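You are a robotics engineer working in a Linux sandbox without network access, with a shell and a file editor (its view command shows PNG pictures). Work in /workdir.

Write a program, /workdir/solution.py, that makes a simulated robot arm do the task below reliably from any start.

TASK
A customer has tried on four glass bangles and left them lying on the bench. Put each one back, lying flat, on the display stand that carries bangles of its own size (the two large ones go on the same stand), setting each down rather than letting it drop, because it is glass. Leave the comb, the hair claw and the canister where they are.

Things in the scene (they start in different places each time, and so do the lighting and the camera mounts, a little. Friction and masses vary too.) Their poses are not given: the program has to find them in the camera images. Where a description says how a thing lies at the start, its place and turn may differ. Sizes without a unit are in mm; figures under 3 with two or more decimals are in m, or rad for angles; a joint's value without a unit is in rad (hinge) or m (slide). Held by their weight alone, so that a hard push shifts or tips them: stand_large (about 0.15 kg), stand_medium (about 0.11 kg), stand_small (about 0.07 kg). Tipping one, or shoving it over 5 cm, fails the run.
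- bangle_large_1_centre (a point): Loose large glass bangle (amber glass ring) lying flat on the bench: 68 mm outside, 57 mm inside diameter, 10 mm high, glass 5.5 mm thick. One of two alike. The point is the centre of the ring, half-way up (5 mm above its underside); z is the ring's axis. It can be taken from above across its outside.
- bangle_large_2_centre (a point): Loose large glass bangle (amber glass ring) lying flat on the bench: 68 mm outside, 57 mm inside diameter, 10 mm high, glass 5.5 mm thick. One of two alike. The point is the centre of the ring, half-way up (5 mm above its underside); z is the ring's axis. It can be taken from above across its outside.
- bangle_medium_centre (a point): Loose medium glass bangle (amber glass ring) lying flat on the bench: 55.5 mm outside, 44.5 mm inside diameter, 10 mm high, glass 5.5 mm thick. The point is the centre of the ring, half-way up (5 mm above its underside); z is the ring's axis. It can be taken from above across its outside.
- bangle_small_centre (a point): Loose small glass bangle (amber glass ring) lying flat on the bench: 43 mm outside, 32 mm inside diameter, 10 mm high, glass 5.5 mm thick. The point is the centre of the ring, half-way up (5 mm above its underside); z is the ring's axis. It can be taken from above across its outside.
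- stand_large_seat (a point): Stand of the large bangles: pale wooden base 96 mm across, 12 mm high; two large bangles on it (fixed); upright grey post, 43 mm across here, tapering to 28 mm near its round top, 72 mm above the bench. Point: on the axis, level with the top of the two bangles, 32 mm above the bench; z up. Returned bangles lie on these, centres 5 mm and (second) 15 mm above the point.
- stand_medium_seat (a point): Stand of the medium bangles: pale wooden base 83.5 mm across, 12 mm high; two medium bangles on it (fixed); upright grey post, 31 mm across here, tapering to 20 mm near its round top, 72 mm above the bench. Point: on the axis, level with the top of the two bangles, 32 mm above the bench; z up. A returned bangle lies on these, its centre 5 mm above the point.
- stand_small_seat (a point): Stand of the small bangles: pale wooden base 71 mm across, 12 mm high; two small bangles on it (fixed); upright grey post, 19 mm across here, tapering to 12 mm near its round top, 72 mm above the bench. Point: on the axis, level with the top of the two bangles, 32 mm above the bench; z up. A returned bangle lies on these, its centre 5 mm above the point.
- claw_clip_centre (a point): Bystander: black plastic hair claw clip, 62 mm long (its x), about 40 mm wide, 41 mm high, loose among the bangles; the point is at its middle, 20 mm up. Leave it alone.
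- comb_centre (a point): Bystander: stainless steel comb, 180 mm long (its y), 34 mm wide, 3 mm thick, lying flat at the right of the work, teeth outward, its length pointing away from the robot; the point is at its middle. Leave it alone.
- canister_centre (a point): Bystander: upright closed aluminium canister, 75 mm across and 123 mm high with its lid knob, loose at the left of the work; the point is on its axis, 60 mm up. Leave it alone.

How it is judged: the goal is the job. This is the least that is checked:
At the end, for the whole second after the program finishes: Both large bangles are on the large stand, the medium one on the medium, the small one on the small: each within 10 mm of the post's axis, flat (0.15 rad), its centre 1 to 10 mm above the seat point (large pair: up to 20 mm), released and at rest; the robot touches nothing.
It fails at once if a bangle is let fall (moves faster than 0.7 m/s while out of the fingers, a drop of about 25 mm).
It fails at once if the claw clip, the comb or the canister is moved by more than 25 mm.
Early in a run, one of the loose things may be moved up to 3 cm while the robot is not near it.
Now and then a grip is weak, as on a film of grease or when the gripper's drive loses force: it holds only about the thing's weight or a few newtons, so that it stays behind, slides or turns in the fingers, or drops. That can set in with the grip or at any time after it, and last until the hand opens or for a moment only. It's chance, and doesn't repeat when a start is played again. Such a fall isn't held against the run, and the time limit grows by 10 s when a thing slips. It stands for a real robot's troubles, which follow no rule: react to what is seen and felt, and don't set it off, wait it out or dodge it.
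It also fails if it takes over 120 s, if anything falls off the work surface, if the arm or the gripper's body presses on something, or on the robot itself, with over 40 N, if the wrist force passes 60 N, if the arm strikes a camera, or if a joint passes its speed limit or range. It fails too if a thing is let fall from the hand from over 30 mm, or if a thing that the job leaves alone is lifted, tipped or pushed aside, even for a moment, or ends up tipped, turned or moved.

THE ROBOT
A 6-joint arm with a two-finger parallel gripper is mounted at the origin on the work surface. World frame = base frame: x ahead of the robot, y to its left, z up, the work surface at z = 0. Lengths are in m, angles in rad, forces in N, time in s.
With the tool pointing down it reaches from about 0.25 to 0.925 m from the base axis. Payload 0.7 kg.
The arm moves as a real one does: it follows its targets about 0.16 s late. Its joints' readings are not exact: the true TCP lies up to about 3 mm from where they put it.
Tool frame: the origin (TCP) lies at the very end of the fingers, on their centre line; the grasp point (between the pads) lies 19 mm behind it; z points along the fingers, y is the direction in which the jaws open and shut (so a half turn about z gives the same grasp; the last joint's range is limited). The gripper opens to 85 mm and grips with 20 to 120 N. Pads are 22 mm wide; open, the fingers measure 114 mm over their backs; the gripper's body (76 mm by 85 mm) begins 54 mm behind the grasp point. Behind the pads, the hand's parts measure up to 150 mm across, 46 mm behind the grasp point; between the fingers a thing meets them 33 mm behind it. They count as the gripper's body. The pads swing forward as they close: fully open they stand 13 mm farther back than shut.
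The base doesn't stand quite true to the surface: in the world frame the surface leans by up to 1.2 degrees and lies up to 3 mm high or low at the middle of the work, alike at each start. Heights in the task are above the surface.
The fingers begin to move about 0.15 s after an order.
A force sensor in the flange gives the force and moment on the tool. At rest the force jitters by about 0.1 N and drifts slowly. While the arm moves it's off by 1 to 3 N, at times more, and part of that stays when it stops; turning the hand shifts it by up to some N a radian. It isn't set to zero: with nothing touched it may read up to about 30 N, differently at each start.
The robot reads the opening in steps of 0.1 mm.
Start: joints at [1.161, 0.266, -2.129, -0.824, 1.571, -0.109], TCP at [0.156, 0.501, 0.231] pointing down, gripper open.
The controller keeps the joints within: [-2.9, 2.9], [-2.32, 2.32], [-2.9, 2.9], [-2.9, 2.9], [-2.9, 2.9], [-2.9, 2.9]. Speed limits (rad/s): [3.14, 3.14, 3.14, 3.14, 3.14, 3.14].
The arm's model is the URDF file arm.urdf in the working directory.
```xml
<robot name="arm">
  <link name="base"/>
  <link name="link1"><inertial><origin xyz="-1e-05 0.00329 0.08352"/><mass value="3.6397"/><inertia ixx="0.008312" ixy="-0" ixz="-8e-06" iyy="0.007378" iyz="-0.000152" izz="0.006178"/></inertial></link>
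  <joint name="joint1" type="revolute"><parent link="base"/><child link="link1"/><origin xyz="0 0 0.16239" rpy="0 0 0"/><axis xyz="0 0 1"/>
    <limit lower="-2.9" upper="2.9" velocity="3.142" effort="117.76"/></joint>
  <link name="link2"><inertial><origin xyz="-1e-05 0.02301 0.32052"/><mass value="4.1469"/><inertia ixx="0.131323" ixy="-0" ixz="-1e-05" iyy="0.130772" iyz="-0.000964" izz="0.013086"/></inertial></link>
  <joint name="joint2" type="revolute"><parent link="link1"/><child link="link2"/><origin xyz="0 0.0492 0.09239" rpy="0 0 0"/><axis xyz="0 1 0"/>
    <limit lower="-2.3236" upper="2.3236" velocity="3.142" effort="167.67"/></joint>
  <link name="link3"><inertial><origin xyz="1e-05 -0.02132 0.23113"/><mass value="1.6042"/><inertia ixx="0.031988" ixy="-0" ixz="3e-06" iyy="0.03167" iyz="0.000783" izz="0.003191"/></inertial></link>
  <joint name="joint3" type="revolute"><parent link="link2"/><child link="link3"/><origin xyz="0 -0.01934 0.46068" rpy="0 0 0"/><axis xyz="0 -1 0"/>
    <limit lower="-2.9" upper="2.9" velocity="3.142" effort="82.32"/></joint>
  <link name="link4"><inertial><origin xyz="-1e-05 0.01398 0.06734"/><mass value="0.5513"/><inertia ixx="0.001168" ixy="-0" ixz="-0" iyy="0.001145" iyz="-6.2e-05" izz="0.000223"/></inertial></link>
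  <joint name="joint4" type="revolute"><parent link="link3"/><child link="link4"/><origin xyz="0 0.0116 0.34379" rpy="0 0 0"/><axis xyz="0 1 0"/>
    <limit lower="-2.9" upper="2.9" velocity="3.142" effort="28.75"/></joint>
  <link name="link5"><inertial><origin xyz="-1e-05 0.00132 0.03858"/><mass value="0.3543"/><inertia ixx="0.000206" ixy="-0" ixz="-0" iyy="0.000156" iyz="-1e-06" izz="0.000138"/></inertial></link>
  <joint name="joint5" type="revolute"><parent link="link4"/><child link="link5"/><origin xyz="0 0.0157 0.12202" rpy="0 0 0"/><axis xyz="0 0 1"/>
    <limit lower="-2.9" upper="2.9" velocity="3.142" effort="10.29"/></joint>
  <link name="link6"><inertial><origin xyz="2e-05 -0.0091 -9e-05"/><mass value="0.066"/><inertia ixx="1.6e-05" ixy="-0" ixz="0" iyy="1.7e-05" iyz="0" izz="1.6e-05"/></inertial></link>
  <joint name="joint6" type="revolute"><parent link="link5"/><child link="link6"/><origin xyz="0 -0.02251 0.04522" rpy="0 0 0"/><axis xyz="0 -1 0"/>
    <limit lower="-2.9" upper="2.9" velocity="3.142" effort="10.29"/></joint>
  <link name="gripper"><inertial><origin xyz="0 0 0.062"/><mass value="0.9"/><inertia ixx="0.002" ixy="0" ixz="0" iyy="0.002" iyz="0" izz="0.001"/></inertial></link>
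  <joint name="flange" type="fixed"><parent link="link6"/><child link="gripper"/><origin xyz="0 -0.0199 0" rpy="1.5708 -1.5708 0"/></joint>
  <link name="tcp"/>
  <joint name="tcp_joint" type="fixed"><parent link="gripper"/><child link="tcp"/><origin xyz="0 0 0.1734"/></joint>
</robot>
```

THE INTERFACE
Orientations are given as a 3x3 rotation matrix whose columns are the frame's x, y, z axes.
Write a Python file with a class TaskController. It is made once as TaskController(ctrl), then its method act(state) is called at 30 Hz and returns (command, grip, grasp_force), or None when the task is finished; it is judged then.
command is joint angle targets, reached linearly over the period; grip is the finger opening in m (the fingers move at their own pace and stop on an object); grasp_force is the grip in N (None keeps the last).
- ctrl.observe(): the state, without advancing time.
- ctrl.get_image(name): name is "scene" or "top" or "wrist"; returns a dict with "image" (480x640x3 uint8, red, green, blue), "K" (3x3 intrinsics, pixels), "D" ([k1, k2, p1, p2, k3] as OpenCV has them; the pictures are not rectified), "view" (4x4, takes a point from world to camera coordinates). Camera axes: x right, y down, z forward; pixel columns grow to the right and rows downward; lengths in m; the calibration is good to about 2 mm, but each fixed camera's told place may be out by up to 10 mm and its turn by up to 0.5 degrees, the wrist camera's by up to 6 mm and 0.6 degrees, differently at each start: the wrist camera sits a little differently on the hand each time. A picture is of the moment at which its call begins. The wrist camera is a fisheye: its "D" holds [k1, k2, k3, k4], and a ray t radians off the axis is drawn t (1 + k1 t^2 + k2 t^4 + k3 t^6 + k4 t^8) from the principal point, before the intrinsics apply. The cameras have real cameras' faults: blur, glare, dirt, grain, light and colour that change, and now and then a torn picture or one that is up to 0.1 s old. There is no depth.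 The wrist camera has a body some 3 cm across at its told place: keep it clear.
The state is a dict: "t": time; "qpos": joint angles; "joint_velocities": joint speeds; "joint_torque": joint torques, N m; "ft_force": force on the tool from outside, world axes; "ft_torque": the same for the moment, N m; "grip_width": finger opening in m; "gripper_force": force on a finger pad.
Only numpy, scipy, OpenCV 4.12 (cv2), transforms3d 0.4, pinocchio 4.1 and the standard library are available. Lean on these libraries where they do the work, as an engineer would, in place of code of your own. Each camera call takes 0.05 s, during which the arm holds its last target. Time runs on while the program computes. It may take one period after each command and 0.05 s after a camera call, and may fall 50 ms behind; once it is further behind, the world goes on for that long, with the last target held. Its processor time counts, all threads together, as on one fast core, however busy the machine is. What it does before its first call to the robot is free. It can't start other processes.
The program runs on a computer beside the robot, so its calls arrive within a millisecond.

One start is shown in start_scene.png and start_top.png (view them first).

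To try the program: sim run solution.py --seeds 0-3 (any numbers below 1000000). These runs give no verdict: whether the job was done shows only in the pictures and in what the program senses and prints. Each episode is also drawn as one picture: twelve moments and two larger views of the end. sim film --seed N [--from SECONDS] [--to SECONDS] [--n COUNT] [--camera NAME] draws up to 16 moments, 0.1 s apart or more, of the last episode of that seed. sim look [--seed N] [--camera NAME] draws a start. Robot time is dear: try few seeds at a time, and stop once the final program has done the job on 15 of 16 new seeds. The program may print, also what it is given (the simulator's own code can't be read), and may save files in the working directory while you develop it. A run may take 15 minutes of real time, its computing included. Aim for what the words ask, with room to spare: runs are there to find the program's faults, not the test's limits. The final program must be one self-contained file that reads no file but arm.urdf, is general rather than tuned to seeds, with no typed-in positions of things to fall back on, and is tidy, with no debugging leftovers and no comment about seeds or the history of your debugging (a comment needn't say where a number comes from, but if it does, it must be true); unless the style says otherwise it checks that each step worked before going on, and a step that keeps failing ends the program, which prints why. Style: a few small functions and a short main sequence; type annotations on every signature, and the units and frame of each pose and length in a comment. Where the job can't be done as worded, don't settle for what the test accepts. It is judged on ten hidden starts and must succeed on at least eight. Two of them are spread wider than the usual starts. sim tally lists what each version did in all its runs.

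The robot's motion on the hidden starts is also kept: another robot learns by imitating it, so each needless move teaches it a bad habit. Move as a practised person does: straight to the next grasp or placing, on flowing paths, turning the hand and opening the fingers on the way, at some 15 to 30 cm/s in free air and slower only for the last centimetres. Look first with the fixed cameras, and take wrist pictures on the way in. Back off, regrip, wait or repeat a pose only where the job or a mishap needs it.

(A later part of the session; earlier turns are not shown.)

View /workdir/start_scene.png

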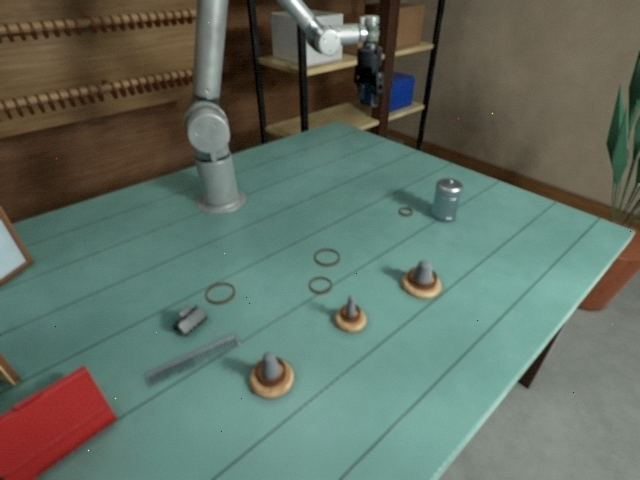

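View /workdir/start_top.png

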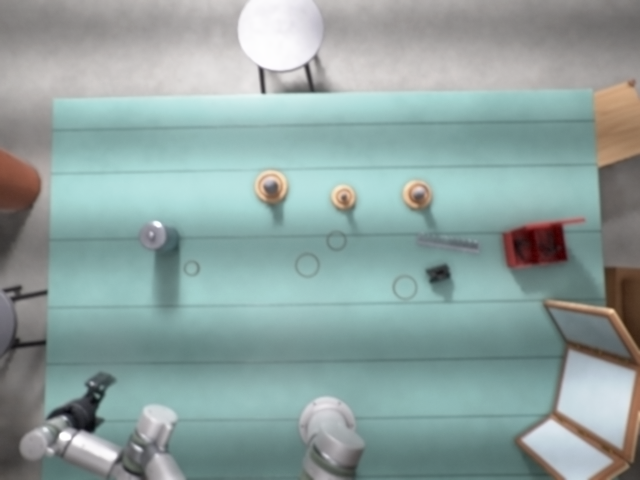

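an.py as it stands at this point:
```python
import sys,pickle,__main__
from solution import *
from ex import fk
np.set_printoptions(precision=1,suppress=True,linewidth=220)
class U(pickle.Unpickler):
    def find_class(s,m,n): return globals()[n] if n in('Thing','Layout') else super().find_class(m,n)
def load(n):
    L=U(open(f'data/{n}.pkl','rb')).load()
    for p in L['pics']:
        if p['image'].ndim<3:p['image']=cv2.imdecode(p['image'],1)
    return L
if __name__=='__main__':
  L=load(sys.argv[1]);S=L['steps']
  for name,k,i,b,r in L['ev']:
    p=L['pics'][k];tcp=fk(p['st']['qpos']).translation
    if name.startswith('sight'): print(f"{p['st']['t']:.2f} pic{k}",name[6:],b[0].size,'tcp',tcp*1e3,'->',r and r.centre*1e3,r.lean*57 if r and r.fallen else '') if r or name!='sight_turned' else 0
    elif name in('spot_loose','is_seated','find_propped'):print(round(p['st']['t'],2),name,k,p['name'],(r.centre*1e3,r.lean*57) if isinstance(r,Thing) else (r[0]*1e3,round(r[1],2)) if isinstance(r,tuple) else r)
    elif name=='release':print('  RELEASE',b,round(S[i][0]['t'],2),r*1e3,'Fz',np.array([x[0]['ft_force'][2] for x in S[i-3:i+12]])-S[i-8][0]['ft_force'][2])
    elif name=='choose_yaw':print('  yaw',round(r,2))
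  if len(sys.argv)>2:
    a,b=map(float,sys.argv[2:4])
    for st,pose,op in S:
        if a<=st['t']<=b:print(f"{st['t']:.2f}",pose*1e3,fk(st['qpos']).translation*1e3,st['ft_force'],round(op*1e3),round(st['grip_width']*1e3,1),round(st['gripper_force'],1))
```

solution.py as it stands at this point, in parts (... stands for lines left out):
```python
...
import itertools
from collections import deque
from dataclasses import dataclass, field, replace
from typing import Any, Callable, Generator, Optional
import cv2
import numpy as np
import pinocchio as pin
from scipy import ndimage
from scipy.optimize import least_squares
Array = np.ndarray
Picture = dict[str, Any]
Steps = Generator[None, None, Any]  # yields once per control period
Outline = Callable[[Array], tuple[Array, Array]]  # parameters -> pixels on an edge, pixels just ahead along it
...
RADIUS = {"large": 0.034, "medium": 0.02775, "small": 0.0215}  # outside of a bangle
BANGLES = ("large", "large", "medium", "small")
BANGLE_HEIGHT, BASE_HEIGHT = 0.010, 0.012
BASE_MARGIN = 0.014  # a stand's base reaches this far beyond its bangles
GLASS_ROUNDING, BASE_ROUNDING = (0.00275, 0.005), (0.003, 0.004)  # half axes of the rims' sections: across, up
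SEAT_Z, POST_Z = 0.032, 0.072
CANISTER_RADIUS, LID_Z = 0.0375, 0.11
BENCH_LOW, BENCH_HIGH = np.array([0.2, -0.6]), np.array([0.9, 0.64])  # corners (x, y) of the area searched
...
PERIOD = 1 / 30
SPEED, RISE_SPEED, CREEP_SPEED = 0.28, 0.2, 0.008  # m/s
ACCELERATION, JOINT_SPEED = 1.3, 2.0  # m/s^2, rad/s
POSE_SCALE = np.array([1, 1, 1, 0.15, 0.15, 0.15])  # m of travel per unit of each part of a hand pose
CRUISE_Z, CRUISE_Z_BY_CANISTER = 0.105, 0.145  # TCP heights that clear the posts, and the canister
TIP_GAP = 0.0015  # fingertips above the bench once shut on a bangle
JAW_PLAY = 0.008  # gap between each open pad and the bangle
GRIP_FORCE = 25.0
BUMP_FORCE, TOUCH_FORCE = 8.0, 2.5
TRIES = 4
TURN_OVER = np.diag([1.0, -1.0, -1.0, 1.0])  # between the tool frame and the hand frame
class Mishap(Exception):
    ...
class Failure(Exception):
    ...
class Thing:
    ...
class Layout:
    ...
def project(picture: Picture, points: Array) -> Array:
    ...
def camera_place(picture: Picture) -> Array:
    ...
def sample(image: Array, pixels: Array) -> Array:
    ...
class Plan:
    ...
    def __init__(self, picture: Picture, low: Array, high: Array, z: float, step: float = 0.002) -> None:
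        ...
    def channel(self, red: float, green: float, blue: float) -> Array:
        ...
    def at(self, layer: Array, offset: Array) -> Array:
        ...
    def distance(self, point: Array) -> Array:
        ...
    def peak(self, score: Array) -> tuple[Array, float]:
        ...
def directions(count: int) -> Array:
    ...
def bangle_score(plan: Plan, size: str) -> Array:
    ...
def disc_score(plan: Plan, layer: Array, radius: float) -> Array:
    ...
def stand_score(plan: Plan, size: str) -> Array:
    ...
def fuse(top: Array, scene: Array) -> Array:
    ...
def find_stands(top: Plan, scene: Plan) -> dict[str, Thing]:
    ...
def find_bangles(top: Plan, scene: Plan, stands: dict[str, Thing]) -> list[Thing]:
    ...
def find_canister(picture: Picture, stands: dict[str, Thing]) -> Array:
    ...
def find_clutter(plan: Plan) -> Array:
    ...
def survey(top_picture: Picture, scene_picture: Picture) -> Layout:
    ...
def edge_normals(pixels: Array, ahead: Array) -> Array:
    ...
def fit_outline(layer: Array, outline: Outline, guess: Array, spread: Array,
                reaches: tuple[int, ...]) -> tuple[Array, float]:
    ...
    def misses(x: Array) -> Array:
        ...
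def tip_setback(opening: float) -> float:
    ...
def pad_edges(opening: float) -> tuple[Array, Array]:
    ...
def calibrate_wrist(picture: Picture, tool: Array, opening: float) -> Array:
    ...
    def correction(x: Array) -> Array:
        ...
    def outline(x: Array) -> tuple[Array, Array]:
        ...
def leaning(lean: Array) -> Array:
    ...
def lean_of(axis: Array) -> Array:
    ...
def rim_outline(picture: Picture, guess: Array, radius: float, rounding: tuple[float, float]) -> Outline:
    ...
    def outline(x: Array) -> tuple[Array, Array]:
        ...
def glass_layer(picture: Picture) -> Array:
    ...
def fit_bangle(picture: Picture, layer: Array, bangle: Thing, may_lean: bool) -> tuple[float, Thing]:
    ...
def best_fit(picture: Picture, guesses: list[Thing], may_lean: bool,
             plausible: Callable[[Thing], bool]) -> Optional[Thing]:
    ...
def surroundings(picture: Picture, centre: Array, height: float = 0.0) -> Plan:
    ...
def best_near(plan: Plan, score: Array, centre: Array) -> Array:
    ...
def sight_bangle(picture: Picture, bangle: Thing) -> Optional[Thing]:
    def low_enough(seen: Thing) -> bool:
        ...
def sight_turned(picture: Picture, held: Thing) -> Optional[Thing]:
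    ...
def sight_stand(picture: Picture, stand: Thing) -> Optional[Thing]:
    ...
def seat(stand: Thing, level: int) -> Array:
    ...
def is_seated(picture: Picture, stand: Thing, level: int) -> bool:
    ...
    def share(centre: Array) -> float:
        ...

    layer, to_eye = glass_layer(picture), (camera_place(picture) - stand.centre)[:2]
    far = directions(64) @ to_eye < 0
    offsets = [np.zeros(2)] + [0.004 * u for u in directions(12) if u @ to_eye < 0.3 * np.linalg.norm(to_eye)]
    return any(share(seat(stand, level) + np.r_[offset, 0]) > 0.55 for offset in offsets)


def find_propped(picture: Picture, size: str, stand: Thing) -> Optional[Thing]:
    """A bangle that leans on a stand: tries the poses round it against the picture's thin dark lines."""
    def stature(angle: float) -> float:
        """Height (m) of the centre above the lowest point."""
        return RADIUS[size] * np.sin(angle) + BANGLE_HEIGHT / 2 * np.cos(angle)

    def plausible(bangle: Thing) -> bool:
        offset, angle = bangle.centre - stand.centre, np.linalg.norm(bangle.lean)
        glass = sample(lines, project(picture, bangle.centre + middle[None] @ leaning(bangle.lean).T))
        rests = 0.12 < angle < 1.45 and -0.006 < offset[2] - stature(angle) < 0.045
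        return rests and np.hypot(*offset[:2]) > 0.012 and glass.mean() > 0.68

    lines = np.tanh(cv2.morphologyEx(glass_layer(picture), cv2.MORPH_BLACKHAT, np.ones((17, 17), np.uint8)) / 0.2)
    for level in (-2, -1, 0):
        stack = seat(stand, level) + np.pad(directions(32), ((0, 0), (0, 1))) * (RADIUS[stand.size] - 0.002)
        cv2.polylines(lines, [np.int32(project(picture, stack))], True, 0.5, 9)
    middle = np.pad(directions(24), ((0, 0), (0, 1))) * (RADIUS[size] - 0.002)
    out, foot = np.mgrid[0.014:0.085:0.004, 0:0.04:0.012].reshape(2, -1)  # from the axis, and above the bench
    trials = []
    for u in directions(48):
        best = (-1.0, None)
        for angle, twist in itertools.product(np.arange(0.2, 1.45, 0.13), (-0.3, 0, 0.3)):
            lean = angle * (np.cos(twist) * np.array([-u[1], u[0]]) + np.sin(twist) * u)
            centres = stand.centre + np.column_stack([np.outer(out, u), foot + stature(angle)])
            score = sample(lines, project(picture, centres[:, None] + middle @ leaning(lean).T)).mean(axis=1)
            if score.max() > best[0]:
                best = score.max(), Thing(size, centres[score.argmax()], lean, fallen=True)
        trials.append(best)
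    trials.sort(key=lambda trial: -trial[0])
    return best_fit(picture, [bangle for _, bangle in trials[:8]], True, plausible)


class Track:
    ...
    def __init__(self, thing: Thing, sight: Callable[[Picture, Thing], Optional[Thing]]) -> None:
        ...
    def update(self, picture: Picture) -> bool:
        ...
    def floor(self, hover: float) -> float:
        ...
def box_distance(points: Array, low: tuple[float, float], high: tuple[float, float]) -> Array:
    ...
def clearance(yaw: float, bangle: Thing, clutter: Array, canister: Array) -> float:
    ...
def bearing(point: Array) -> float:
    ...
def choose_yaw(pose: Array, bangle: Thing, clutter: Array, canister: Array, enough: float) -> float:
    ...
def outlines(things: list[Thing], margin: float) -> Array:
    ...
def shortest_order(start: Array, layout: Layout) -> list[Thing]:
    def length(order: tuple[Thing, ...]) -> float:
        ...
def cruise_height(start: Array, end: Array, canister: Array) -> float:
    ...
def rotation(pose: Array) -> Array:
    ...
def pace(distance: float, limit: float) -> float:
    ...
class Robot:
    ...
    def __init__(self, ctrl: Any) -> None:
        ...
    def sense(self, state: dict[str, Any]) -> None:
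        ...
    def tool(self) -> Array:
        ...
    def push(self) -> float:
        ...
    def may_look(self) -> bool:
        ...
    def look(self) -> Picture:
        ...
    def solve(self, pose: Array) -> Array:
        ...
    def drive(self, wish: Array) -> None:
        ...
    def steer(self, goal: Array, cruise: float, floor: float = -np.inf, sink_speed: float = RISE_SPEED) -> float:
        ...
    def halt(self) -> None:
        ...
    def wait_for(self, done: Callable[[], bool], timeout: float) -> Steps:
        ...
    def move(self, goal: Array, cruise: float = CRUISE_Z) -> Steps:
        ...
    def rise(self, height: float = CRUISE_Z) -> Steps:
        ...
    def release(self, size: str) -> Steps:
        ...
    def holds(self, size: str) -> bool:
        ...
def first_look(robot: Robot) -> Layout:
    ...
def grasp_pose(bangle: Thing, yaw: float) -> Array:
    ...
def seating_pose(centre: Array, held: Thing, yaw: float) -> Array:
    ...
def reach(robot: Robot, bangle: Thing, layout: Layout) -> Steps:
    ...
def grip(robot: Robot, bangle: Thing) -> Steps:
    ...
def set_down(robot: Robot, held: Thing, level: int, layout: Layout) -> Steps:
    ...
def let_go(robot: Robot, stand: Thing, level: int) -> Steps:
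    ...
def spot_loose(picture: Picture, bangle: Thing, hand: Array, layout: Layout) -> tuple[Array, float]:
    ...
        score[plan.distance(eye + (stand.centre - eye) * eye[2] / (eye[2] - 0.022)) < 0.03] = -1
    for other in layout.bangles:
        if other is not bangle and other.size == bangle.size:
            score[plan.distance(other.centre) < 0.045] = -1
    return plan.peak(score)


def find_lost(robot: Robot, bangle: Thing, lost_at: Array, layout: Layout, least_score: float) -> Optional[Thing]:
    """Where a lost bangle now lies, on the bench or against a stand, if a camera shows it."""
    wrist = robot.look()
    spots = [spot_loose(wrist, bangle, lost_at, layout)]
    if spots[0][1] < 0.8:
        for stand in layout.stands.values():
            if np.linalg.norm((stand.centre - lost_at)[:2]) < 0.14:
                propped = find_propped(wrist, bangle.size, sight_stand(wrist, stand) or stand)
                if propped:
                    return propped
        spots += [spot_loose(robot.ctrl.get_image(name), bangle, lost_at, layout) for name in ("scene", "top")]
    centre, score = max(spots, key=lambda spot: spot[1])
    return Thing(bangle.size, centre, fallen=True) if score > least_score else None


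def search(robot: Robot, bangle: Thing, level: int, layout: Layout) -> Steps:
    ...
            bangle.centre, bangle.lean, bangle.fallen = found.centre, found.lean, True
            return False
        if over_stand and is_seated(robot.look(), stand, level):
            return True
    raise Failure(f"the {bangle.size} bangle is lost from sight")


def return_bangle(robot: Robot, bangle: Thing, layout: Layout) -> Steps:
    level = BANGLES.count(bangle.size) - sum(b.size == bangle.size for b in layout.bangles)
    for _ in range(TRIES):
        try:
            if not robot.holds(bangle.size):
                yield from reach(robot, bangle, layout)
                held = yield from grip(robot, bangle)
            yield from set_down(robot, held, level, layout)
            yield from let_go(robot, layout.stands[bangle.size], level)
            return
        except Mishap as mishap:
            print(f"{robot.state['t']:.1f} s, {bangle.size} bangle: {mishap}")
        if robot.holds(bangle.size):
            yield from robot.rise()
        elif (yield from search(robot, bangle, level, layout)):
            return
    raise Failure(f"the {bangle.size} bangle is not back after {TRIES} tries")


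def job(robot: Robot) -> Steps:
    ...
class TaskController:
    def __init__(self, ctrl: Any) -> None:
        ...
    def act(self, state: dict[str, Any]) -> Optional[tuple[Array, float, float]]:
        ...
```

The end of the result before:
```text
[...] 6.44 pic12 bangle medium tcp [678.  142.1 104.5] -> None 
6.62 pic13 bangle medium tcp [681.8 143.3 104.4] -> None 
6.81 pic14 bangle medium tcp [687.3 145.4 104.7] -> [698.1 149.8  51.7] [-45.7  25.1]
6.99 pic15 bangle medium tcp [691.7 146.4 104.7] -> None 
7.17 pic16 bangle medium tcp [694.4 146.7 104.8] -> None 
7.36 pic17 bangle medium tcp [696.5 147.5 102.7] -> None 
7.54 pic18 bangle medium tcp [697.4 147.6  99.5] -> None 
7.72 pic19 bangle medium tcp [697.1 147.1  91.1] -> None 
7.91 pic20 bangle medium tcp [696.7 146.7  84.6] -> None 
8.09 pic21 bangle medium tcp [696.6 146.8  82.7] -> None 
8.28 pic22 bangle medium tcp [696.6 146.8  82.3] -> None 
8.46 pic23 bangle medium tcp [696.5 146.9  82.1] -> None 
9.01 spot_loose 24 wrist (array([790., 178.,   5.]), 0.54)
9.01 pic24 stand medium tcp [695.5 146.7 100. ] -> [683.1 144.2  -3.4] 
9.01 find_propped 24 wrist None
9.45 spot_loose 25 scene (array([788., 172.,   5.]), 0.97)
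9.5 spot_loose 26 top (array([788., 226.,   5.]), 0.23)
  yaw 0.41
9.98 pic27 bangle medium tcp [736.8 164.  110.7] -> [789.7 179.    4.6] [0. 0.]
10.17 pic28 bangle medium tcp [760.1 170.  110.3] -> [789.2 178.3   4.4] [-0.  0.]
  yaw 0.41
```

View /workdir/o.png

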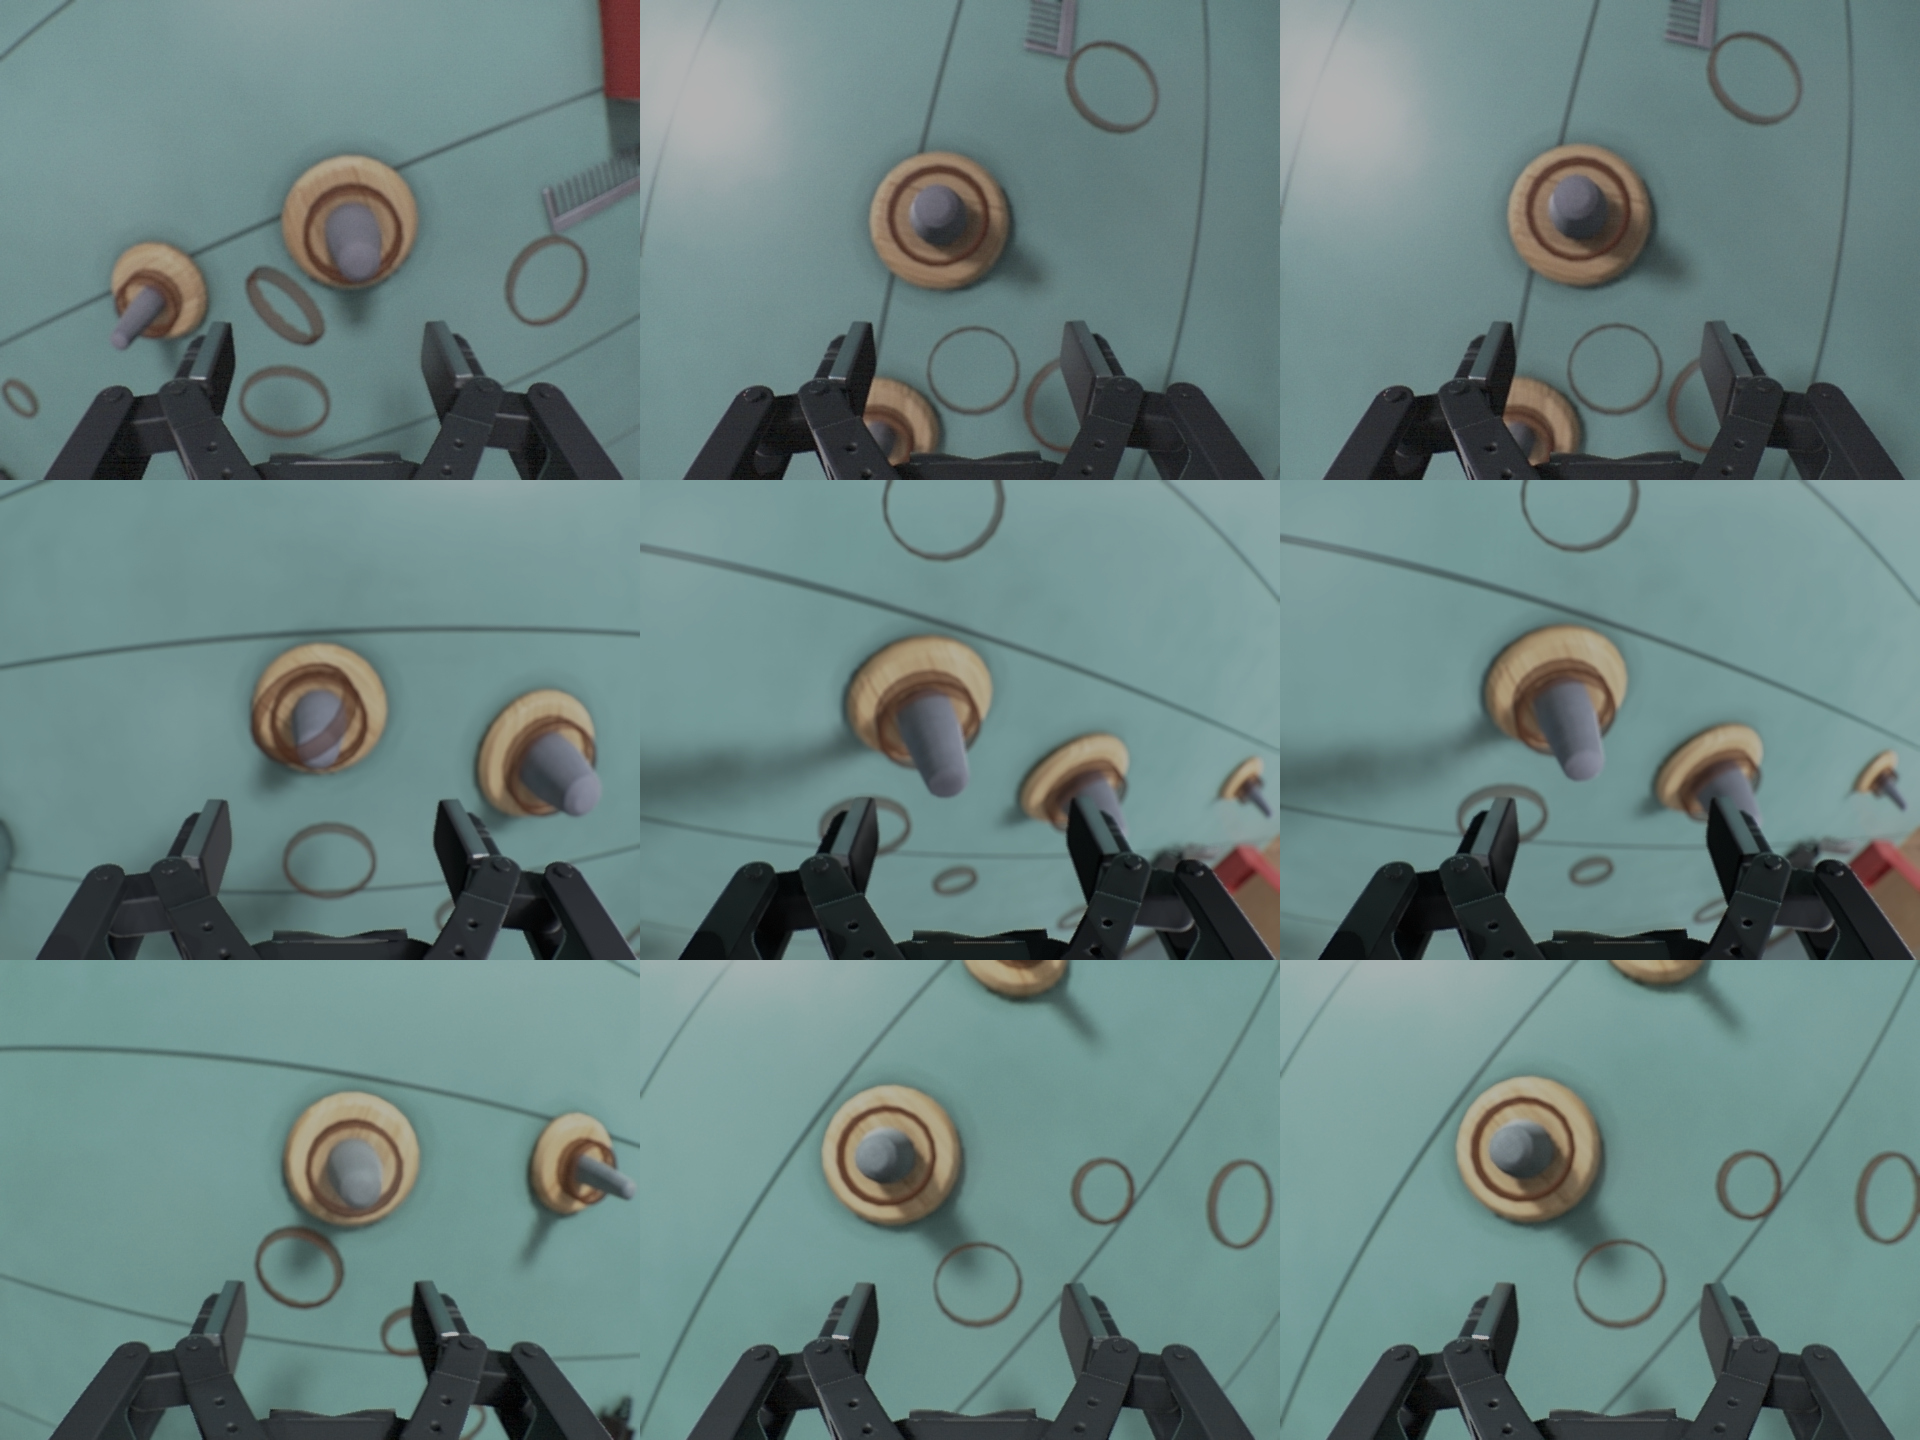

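```bash
cd /workdir; python3 - <<'E'
s=open('solution.py').read()
def rep(a,b):
    global s
    assert s.count(a)==1,a
    s=s.replace(a,b)
def span(a,b,new):
    global s
    i=s.index(a);j=s.index(b,i) if b else len(s);s=s[:i]+new+s[j:]
rep("""        return rests and np.hypot(*offset[:2]) > 0.012 and glass.mean() > 0.68
""","""        touches = 0.012 < np.hypot(*offset[:2]) < RADIUS[stand.size] + BASE_MARGIN + RADIUS[size] * np.cos(angle)
        return rests and touches and glass.mean() > 0.68
""")
rep("TRIES = 4","TRIES = 6")
span("def find_lost(","def return_bangle",'''def find_lost(robot: Robot, bangle: Thing, level: int, lost_at: Array, layout: Layout) -> Optional[Thing]:
    """Where a lost bangle is, if a camera shows it: on the bench, against a stand, or on its seat (not fallen)."""
    wrist = robot.look()
    centre, score = spot_loose(wrist, bangle, lost_at, layout)
    if score > 0.5:
        return Thing(bangle.size, centre, fallen=True)
    for stand in layout.stands.values():
        seen = np.linalg.norm((stand.centre - lost_at)[:2]) < 0.15 and sight_stand(wrist, stand)
        if seen and (propped := find_propped(wrist, bangle.size, seen)):
            return propped
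        if seen and seen.size == bangle.size and is_seated(wrist, seen, level):
            return Thing(bangle.size, seat(seen, level))
    spots = [spot_loose(robot.ctrl.get_image(name), bangle, lost_at, layout) for name in ("scene", "top")]
    centre, score = max(spots, key=lambda spot: spot[1])
    return Thing(bangle.size, centre, fallen=True) if score > 0.4 else None


def watch(robot: Robot, find: Callable[[], Optional[Thing]]) -> Steps:
    """Look until two looks agree, since a fallen bangle may still bounce or roll. Returns what was found."""
    before = find()
    for _ in range(8):
        yield from robot.wait_for(robot.may_look, 1.0)
        now = find()
        if not (now or before) or (now and before and np.linalg.norm(now.centre - before.centre) < 0.004):
            return now
        before = now
    return None


def search(robot: Robot, bangle: Thing, level: int, layout: Layout) -> Steps:
    """Look for a bangle that is not where it should be, from higher and then farther back while it is not seen.
    True if it has landed on its own seat; otherwise its pose is updated."""
    lost_at = robot.tool()[:3, 3]
    by_stand = any(np.linalg.norm((lost_at - stand.centre)[:2]) < 0.07 for stand in layout.stands.values())
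    yield from robot.release(bangle.size)
    yield from robot.rise(CRUISE_Z if by_stand else 0.06)
    here = np.r_[robot.pose[:4], 0, 0]
    high = here + [0, 0, 0.1, 0, 0, 0]
    back = np.r_[high[:2] * max(0.4 / np.linalg.norm(high[:2]), 0.7), high[2:]]
    for vantage in (here, high, back):
        yield from robot.move(vantage)
        found = yield from watch(robot, lambda: find_lost(robot, bangle, level, lost_at, layout))
        if found:
            bangle.centre, bangle.lean, bangle.fallen = found.centre, found.lean, True
            return not found.fallen
    raise Failure(f"the {bangle.size} bangle is lost from sight")


''')
open('solution.py','w').write(s)
E
for r in $(grep -o 'r[0-9]\{5,\}' run2.txt); do echo $r; python3 an.py $r | grep 'is_seated\|RELEASE\|propped.*array\|turned' | cut -c1-130; done;  python3 - <<'E'
from an import *
L=load('r22836892');ks=[e[1] for e in L['ev'] if e[0]=='is_seated']
M=load('r22849286');km=[e[1] for e in M['ev'] if e[0]=='find_propped' and e[4]]
ims=[L['pics'][k]['image'] for k in(ks[0],ks[-5],ks[-1])]+[M['pics'][k]['image'] for k in(km[-1],km[-1]+7,-1)]
cv2.imwrite('o.png',np.vstack([np.hstack(ims[i:i+3]) for i in(0,3)])[...,::-1])
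E
```

View /workdir/o.png

```text
r22836892
5.38 find_propped 10 wrist (array([610.4,  97.8,  24.5]), array([-12.2,  -3.5]))
  RELEASE medium 12.86 [678.6  74.   30.2] Fz [-0.6 -0.4 -0.5  2.5  3.3  3.4  3.5  2.9 -0.4  0.4 -0.4 -0.1 -0.2  0.5 -0.2]
13.09 is_seated 38 wrist True
17.85 is_seated 50 wrist True
22.27 find_propped 57 wrist (array([ 520.5, -311.3,   42.7]), array([-23.6, -47.4]))
  RELEASE large 31.06 [ 555.6 -336.3   29.7] Fz [-0.1 -0.2  1.8  3.2  4.4  5.1  4.7  4.9 -0.6  1.2 -0.   0.2  0.2 -0.2 -0.9]
31.29 is_seated 90 wrist False
31.48 is_seated 91 wrist False
31.66 is_seated 92 wrist False
31.84 is_seated 93 wrist True
  RELEASE large 42.02 [ 554.7 -337.5   39.3] Fz [ 0.2  0.2  0.3  2.8  3.5  4.1  3.4  3.9 -0.3  0.9 -0.2  0.5  0.5  0.7 -0.2]
42.26 is_seated 114 wrist False
42.44 is_seated 115 wrist False
42.62 is_seated 116 wrist False
42.81 is_seated 117 wrist False
42.99 is_seated 118 wrist False
43.17 is_seated 119 wrist False
43.68 is_seated 123 wrist False
45.09 is_seated 127 wrist True
r22849286
4.98 find_propped 10 wrist (array([511.5, 221.6,  44.8]), array([ 36.7, -36.7]))
  RELEASE large 13.38 [540.7 242.3  26.7] Fz [ 0.2 -0.   0.   3.5  4.7  5.7  5.3  5.3 -0.3  1.3 -0.   0.8  0.8  0.5 -0.5]
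13.61 is_seated 40 wrist True
17.88 find_propped 46 wrist (array([609.1, -65.5,  25.7]), array([-31.2, -36.5]))
  RELEASE medium 25.56 [666.4 -93.   30.9] Fz [0.3 0.5 0.5 3.2 3.9 3.8 3.9 3.4 0.2 1.1 0.6 0.7 0.7 0.9 0.1]
25.79 is_seated 76 wrist True
  RELEASE small 35.21 [559.3  74.7  31.8] Fz [-0.4  0.1  1.6  3.5  5.1  6.1  5.8  6.1 -0.3  0.7 -0.4 -0.2  0.3 -0.1 -1.2]
35.44 is_seated 97 wrist True
41.85 is_seated 108 wrist False
  RELEASE large 53.23 [540.  242.2  36.4] Fz [ 0.2  0.  -0.1  3.9  4.4  5.6  5.   5.5 -0.5  0.8  0.2  0.2  0.5  0.7 -0.2]
53.46 is_seated 136 wrist True
r22836860
5.71 find_propped 10 wrist (array([699.2, 150.1,  53.9]), array([-27.5,  51.9]))
  RELEASE medium 14.18 [681.9 143.3  30. ] Fz [-0.1 -0.2 -0.6  3.4  3.1  3.7  3.5  3.4 -0.3  1.  -0.8  0.3 -0.4 -0.  -1. ]
14.42 is_seated 39 wrist True
19.44 is_seated 52 wrist True
  RELEASE small 29.02 [ 676.4 -294.6   27.4] Fz [ 1.2  2.2  2.6  3.3  0.4 -0.6  4.7  3.9 -1.8 -1.  -2.3 -1.5 -1.9 -1.4 -2.6]
29.26 is_seated 75 wrist True
34.33 find_propped 83 wrist (array([597.7, -71. ,  35.5]), array([14.8, 19.7]))
  RELEASE large 42.1 [642.4  -9.   38. ] Fz [-0.3 -0.3 -0.3  3.2  3.   3.8  3.4  3.6 -0.6  0.7 -0.1  0.4  0.3  0.3 -0.5]
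42.33 is_seated 111 wrist True
r22818475
6.19 find_propped 10 wrist (array([ 490.4, -205.1,   31. ]), array([-44.3,  -4.5]))
8.75 find_propped 24 wrist (array([567.2, -98.9,  61.5]), array([ 0.8, 77.4]))
12.4 find_propped 38 wrist (array([ 462.5, -171.4,   15.5]), array([ 14.8, -25.7]))
```

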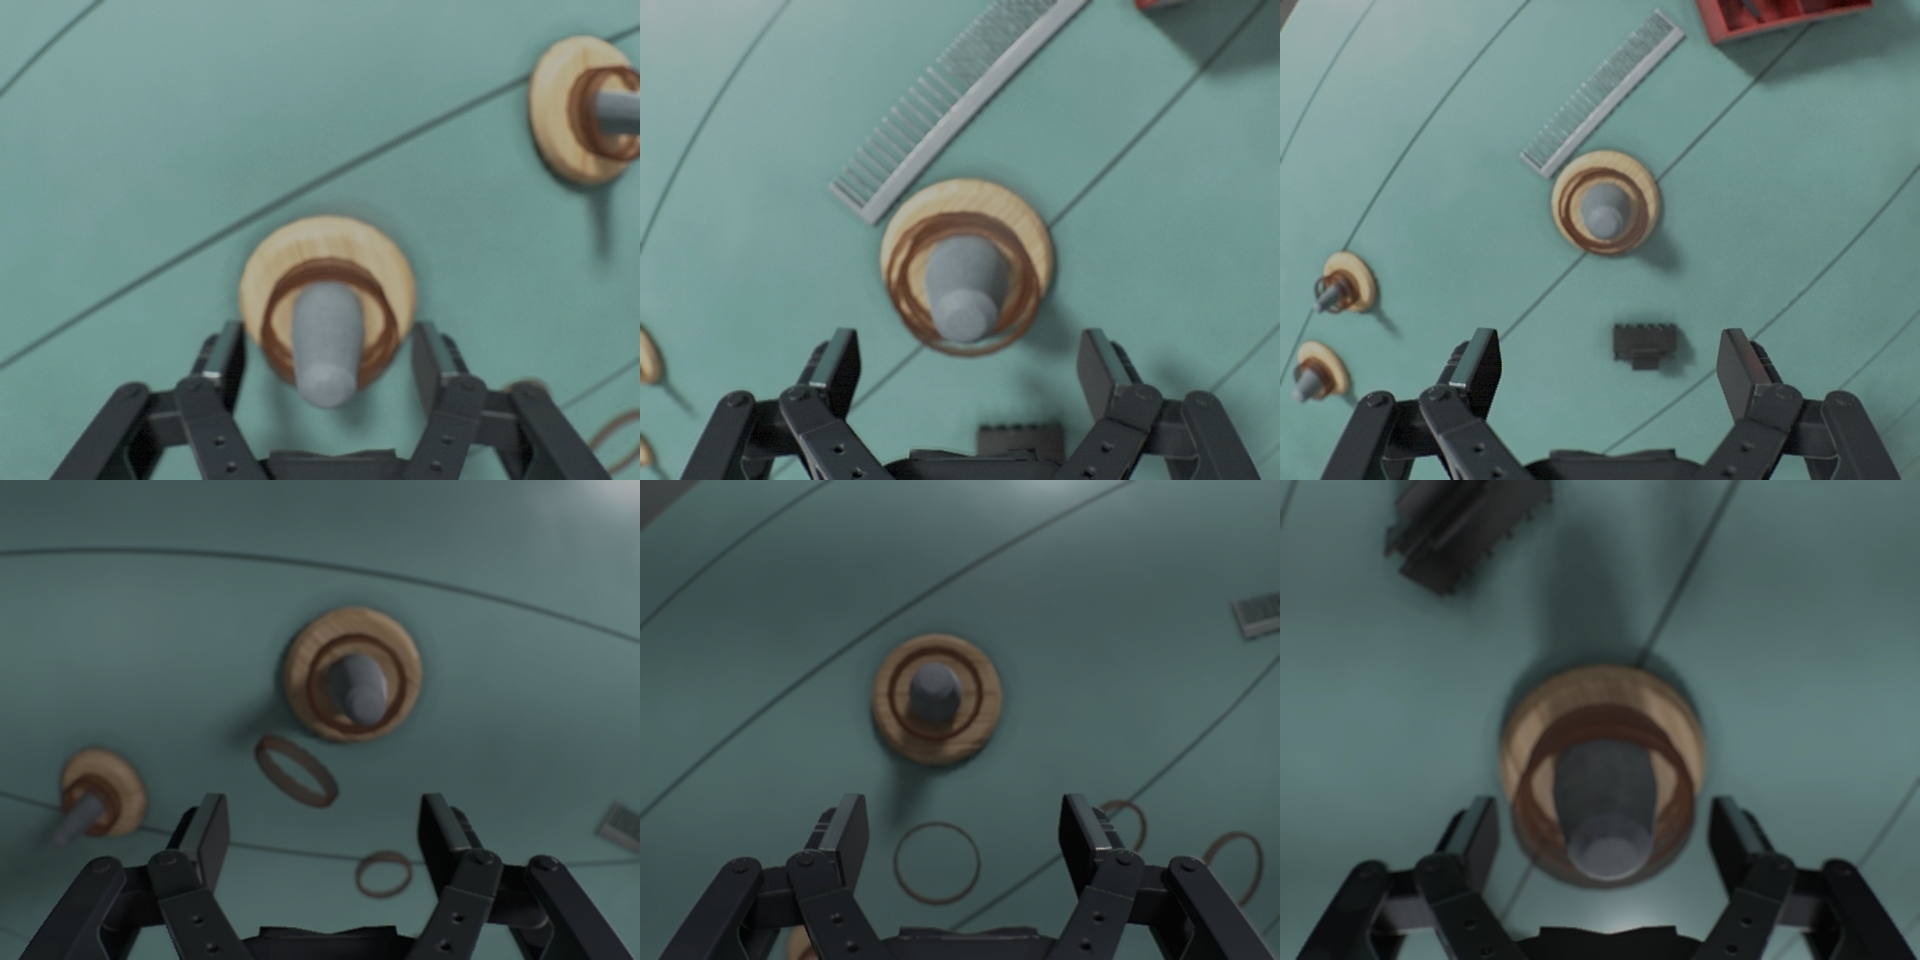

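```bash
cd /workdir; python3 an.py r22836892 | grep -v 'None\|is_seated' | awk '$1>24.7 || /RELEASE|yaw/' | cut -c1-130; python3 - <<'E'
from an import *
L=load('r22836892');C=[e[4] for e in L['ev'] if e[0]=='calibrate_wrist'][-1]
for name,k,i,b,r in L['ev']:
    if name=='sight_turned' and k>80:
        p=L['pics'][k];p=dict(p,view=C@p['view']@fk(p['st']['qpos']).homogeneous@TURN_OVER);s,h=fit_bangle(p,glass_layer(p),b[0],True);print(k,b[0].centre*1e3,b[0].lean*57,h.centre*1e3,h.lean*57,s)
ims=[L['pics'][k]['image'] for k in(85,89,90,93,113,114)]
cv2.imwrite('o.png',np.vstack([np.hstack(ims[i:i+3]) for i in(0,3)])[...,::-1])
E
```

View /workdir/o.png

```text
  yaw 0.37
  yaw 0.37
  yaw 0.13
  yaw -0.91
  yaw -0.43
  yaw -0.43
  yaw -0.5
  RELEASE medium 12.86 [678.6  74.   30.2] Fz [-0.6 -0.4 -0.5  2.5  3.3  3.4  3.5  2.9 -0.4  0.4 -0.4 -0.1 -0.2  0.5 -0.2]
  yaw -0.59
  yaw -0.59
  yaw -0.74
  yaw -0.75
  yaw -0.75
  yaw -1.18
  yaw -0.53
25.2 spot_loose 71 wrist (array([ 482., -282.,    5.]), 0.63)
25.20 pic71 stand large tcp [ 521.2 -311.9  100.7] -> [ 552.7 -335.8    2.4] 
25.39 spot_loose 72 scene (array([ 478., -290.,    5.]), 0.63)
25.44 spot_loose 73 top (array([ 218., -306.,    5.]), 0.11)
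  yaw -0.81
25.52 pic74 bangle large tcp [ 521.  -311.8  103.5] -> [ 484.4 -282.4    7.5] [0. 0.]
25.71 pic75 bangle large tcp [ 518.9 -310.3  102.3] -> [ 484.6 -282.7    7. ] [0. 0.]
  yaw -0.0
25.89 pic76 bangle large tcp [ 509. -301.  101.] -> [ 484.7 -282.9    6.7] [-0.  0.]
26.07 pic77 bangle large tcp [ 499.8 -291.7  102.9] -> [ 484.6 -282.7    6.7] [0. 0.]
26.26 pic78 bangle large tcp [ 493.1 -285.   103.7] -> [ 484.7 -282.8    7.1] [0. 0.]
26.44 pic79 bangle large tcp [ 488.7 -281.4  103.5] -> [ 484.8 -282.8    7.5] [0. 0.]
26.62 pic80 bangle large tcp [ 486.1 -279.3  103.4] -> [ 485.  -282.8    7.8] [0. 0.]
26.81 pic81 bangle large tcp [ 485.3 -278.5   99.5] -> [ 485.2 -282.8    7.9] [0. 0.]
26.99 pic82 bangle large tcp [ 485.9 -280.    76.7] -> [ 485.3 -282.7    8.2] [0. 0.]
27.18 pic83 bangle large tcp [ 486.6 -281.2   50.1] -> [ 485.4 -282.7    8.2] [0. 0.]
  yaw -0.02
28.86 pic84 stand large tcp [ 511.1 -303.3  126.6] -> [ 555.2 -336.     5.4] 
29.04 pic85 stand large tcp [ 532.  -320.2  138.4] -> [ 555.  -336.1    4.2] 
29.23 pic86 stand large tcp [ 545.  -329.6  139.1] -> [ 554.9 -336.2    4.5] 
29.41 pic87 stand large tcp [ 551.2 -334.2  124.6] -> [ 554.9 -336.2    4.5] 
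29.59 pic88 stand large tcp [ 554.2 -336.4  106.2] -> [ 554.9 -336.1    4. ] 
29.77 pic89 stand large tcp [ 556.9 -338.3   89.5] -> [ 555.  -336.2    3.5] 
  RELEASE large 31.06 [ 555.6 -336.3   29.7] Fz [-0.1 -0.2  1.8  3.2  4.4  5.1  4.7  4.9 -0.6  1.2 -0.   0.2  0.2 -0.2 -0.9]
  yaw -0.07
32.83 pic94 bangle large tcp [ 392.3 -253.   105.7] -> [ 360.5 -251.5    8.7] 
33.01 pic95 bangle large tcp [ 369.8 -242.8  105.3] -> [ 360.6 -251.4    9.6] 
  yaw -0.07
33.19 pic96 bangle large tcp [ 362.3 -244.8   98.9] -> [ 360.7 -251.3   10. ] 
33.38 pic97 bangle large tcp [ 362.7 -249.2   75.8] -> [ 360.6 -251.2    9.9] 
33.56 pic98 bangle large tcp [ 363.5 -250.7   49.2] -> [ 360.8 -251.2   10.1] 
  yaw -0.01
35.48 pic99 stand large tcp [ 502.9 -318.7  106.5] -> [ 555.3 -336.1    5.6] 
35.66 pic100 stand large tcp [ 528.  -329.7  106.3] -> [ 554.9 -336.1    3.8] 
36.38 spot_loose 101 wrist (array([ 434., -330.,    5.]), 0.88)
  yaw -0.92
37.06 pic102 bangle large tcp [ 487.3 -330.1  106. ] -> [ 436.3 -327.     8.1] [-0.  0.]
37.24 pic103 bangle large tcp [ 465.5 -329.1  106.2] -> [ 436.  -326.7    8. ] [-0.  0.]
  yaw -0.92
37.42 pic104 bangle large tcp [ 453.  -327.2  105.9] -> [ 436.1 -326.7    8.2] [0. 0.]
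37.61 pic105 bangle large tcp [ 446.2 -327.2   99.8] -> [ 436.1 -326.7    8.5] [0. 0.]
37.79 pic106 bangle large tcp [ 442.2 -326.6   74.7] -> [ 436.3 -326.8    8.9] [0. 0.]
37.98 pic107 bangle large tcp [ 441.3 -326.4   48.1] -> [ 435.1 -325.2    0.5] [-0. -0.]
  yaw -0.83
39.76 pic108 stand large tcp [ 497.4 -335.3  136.1] -> [ 554.2 -337.3    5.6] 
39.94 pic109 stand large tcp [ 524.  -337.   138.6] -> [ 553.7 -337.2    2.2] 
40.12 pic110 stand large tcp [ 540.6 -338.5  137.3] -> [ 554.  -337.3    4. ] 
40.31 pic111 stand large tcp [ 549.2 -337.4  121.9] -> [ 554.  -337.3    3.4] 
40.49 pic112 stand large tcp [ 553.2 -337.6  103.9] -> [ 554.4 -337.3    4.8] 
40.67 pic113 stand large tcp [ 556. -339.   87.] -> [ 554.6 -337.2    5.5] 
  RELEASE large 42.02 [ 554.7 -337.5   39.3] Fz [ 0.2  0.2  0.3  2.8  3.5  4.1  3.4  3.9 -0.3  0.9 -0.2  0.5  0.5  0.7 -0.2]
43.26 spot_loose 120 wrist (array([ 634., -354.,    5.]), 0.18)
43.26 pic120 stand large tcp [ 554.3 -337.3  102.6] -> [ 554.5 -337.1    6. ] 
43.58 spot_loose 121 scene (array([ 350., -270.,    5.]), 0.2)
43.63 spot_loose 122 top (array([ 560., -414.,    5.]), 0.11)
44.67 spot_loose 124 wrist (array([ 634., -352.,    5.]), 0.17)
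44.67 pic124 stand large tcp [ 554.8 -337.6  219.6] -> [ 553.6 -337.1    3.9] 
44.99 spot_loose 125 scene (array([ 756., -426.,    5.]), 0.16)
45.04 spot_loose 126 top (array([ 692., -568.,    5.]), 0.12)
84 [-0.4  0.   9.3] [0.  0.1] [0.7 0.5 9.2] [1.2 0.9] 0.84375
85 [-0.4  0.   9.3] [0.  0.1] [0.5 0.3 8.8] [1.  1.6] 0.8125
86 [-0.4  0.   9.3] [0.  0.1] [0.8 0.3 9.4] [1.4 1.2] 0.796875
87 [-0.4  0.   9.3] [0.  0.1] [0.6 0.3 9.3] [0.9 1.4] 0.828125
88 [-0.4  0.   9.3] [0.  0.1] [0.1 0.1 8.1] [0.2 2.5] 0.84375
89 [-0.4  0.   9.3] [0.  0.1] [-0.   0.1  7.9] [0.1 2.4] 0.8125
99 [-0.5 -0.   8.9] [0.  0.2] [0.6 0.6 9.8] [1.2 1. ] 0.75
100 [-0.5 -0.   8.9] [0.  0.2] [0.4 0.3 9. ] [1.2 1.4] 0.78125
108 [-0.2 -0.   9.3] [-0.   0.1] [ 0.3 -0.1  8.1] [-2.2  2.2] 0.9375
109 [-0.2 -0.   9.3] [-0.   0.1] [ 0.3 -0.1  8.2] [-2.5  2.6] 0.875
110 [-0.2 -0.   9.3] [-0.   0.1] [0.5 0.  8.5] [-3.2  2.7] 0.921875
111 [-0.2 -0.   9.3] [-0.   0.1] [0.4 0.  8.5] [-2.6  2.7] 0.9375
112 [-0.2 -0.   9.3] [-0.   0.1] [0.5 0.  8.5] [-1.8  2.2] 0.875
113 [-0.2 -0.   9.3] [-0.   0.1] [0.5 0.  8.4] [-1.7  1.7] 0.9375
```

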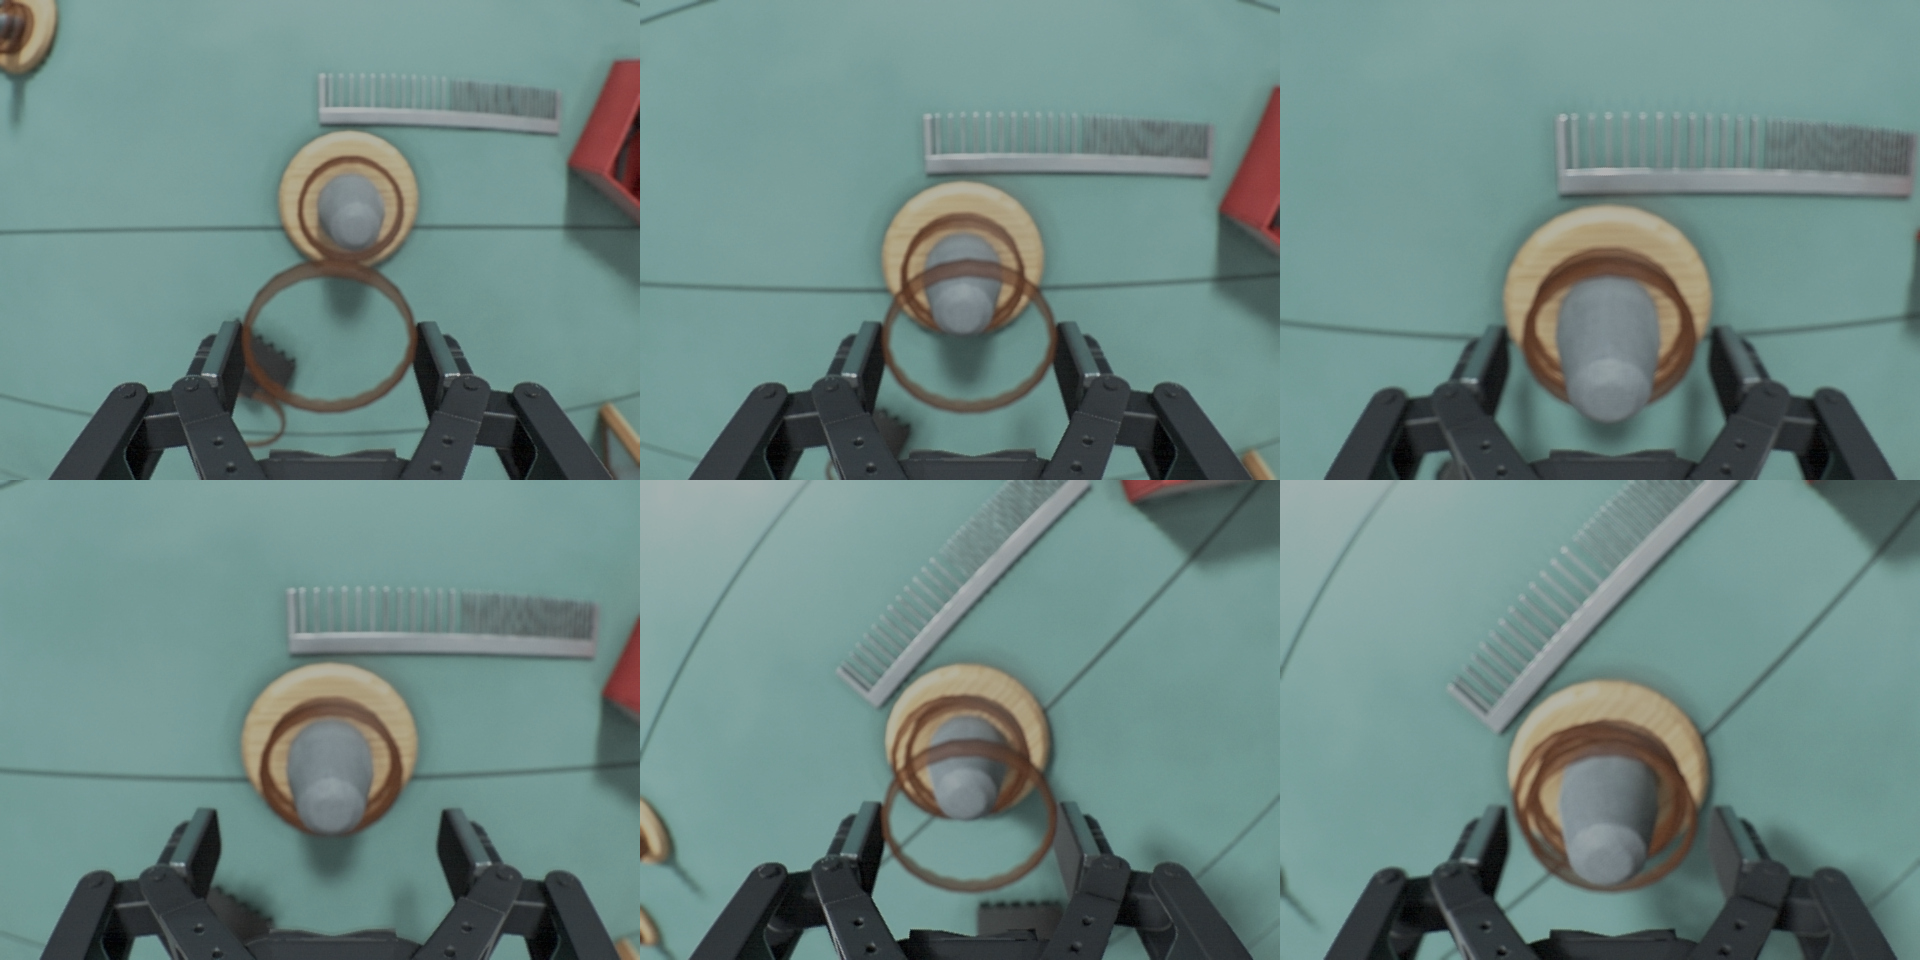

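```bash
cd /workdir; cat > t8.py <<'E'
from an import *
import re
def sh(picture,stand,level,sp,reach):
    def share(centre):
        guess = np.r_[centre, 0, 0]
        whole = rim_outline(picture, guess, RADIUS[stand.size], GLASS_ROUNDING)
        return fit_outline(layer, lambda x: tuple(part[far] for part in whole(x)), guess, np.array([sp,sp,sp,.0005,.0005]), reach)[1]
    layer, to_eye = glass_layer(picture), (camera_place(picture) - stand.centre)[:2]
    far = directions(64) @ to_eye < 0
    offsets = [np.zeros(2)] + [0.004 * u for u in directions(12) if u @ to_eye < 0.3 * np.linalg.norm(to_eye)]
    return max(share(seat(stand, level) + np.r_[offset, 0]) for offset in offsets)
data=[]
for n in re.findall(r'LOG (\w+)',open('run.txt').read()+open('run2.txt').read()):
  L=load(n);C=[e[4] for e in L['ev'] if e[0]=='calibrate_wrist'][-1];rz=None;cnt={k:0 for k in RADIUS}
  for name,k,i,b,r in L['ev']:
    if name=='release':rz=r[2];ri=i
    if name in('after','is_seated') and rz and i-ri<40:
        p=L['pics'][k];p=dict(p,view=C@p['view']);s=b[0];z=rz+.003+tip_setback(2*RADIUS[s.size]);lv=round((z-seat(s,0)[2])/.01-.1);lv=max(lv,0)
        data.append((p,replace(s,centre=s.centre+[0,0,np.clip(z-seat(s,lv)[2],-.003,.003)]),lv))
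for sp,reach in((.0005,(4,2)),(.001,(4,2)),(.001,(5,3,2)),(.002,(4,2))):
    P=np.array([[sh(p,s,lv+d,sp,reach) for d in(0,1)] for p,s,lv in data])*100
    print(sp,reach,len(P),np.sort(P[:,0])[:14],np.sort(P[:,1])[-8:])
E
OMP_NUM_THREADS=1 python3 t8.py
```

```text
0.0005 (4, 2) 50 [34.4 37.5 43.8 59.4 62.5 62.5 65.6 68.8 71.9 71.9 71.9 71.9 75.  75. ] [37.5 37.5 37.5 40.6 40.6 40.6 43.8 46.9]
0.001 (4, 2) 50 [40.6 43.8 65.6 65.6 65.6 68.8 68.8 68.8 71.9 75.  75.  75.  78.1 78.1] [40.6 40.6 43.8 43.8 43.8 43.8 46.9 46.9]
0.001 (5, 3, 2) 50 [62.5 65.6 68.8 71.9 71.9 71.9 71.9 71.9 75.  75.  78.1 78.1 78.1 78.1] [40.6 40.6 43.8 43.8 46.9 50.  53.1 78.1]
0.002 (4, 2) 50 [46.9 59.4 62.5 65.6 71.9 71.9 71.9 75.  75.  75.  75.  75.  78.1 81.2] [40.6 40.6 40.6 43.8 43.8 43.8 43.8 50. ]
```

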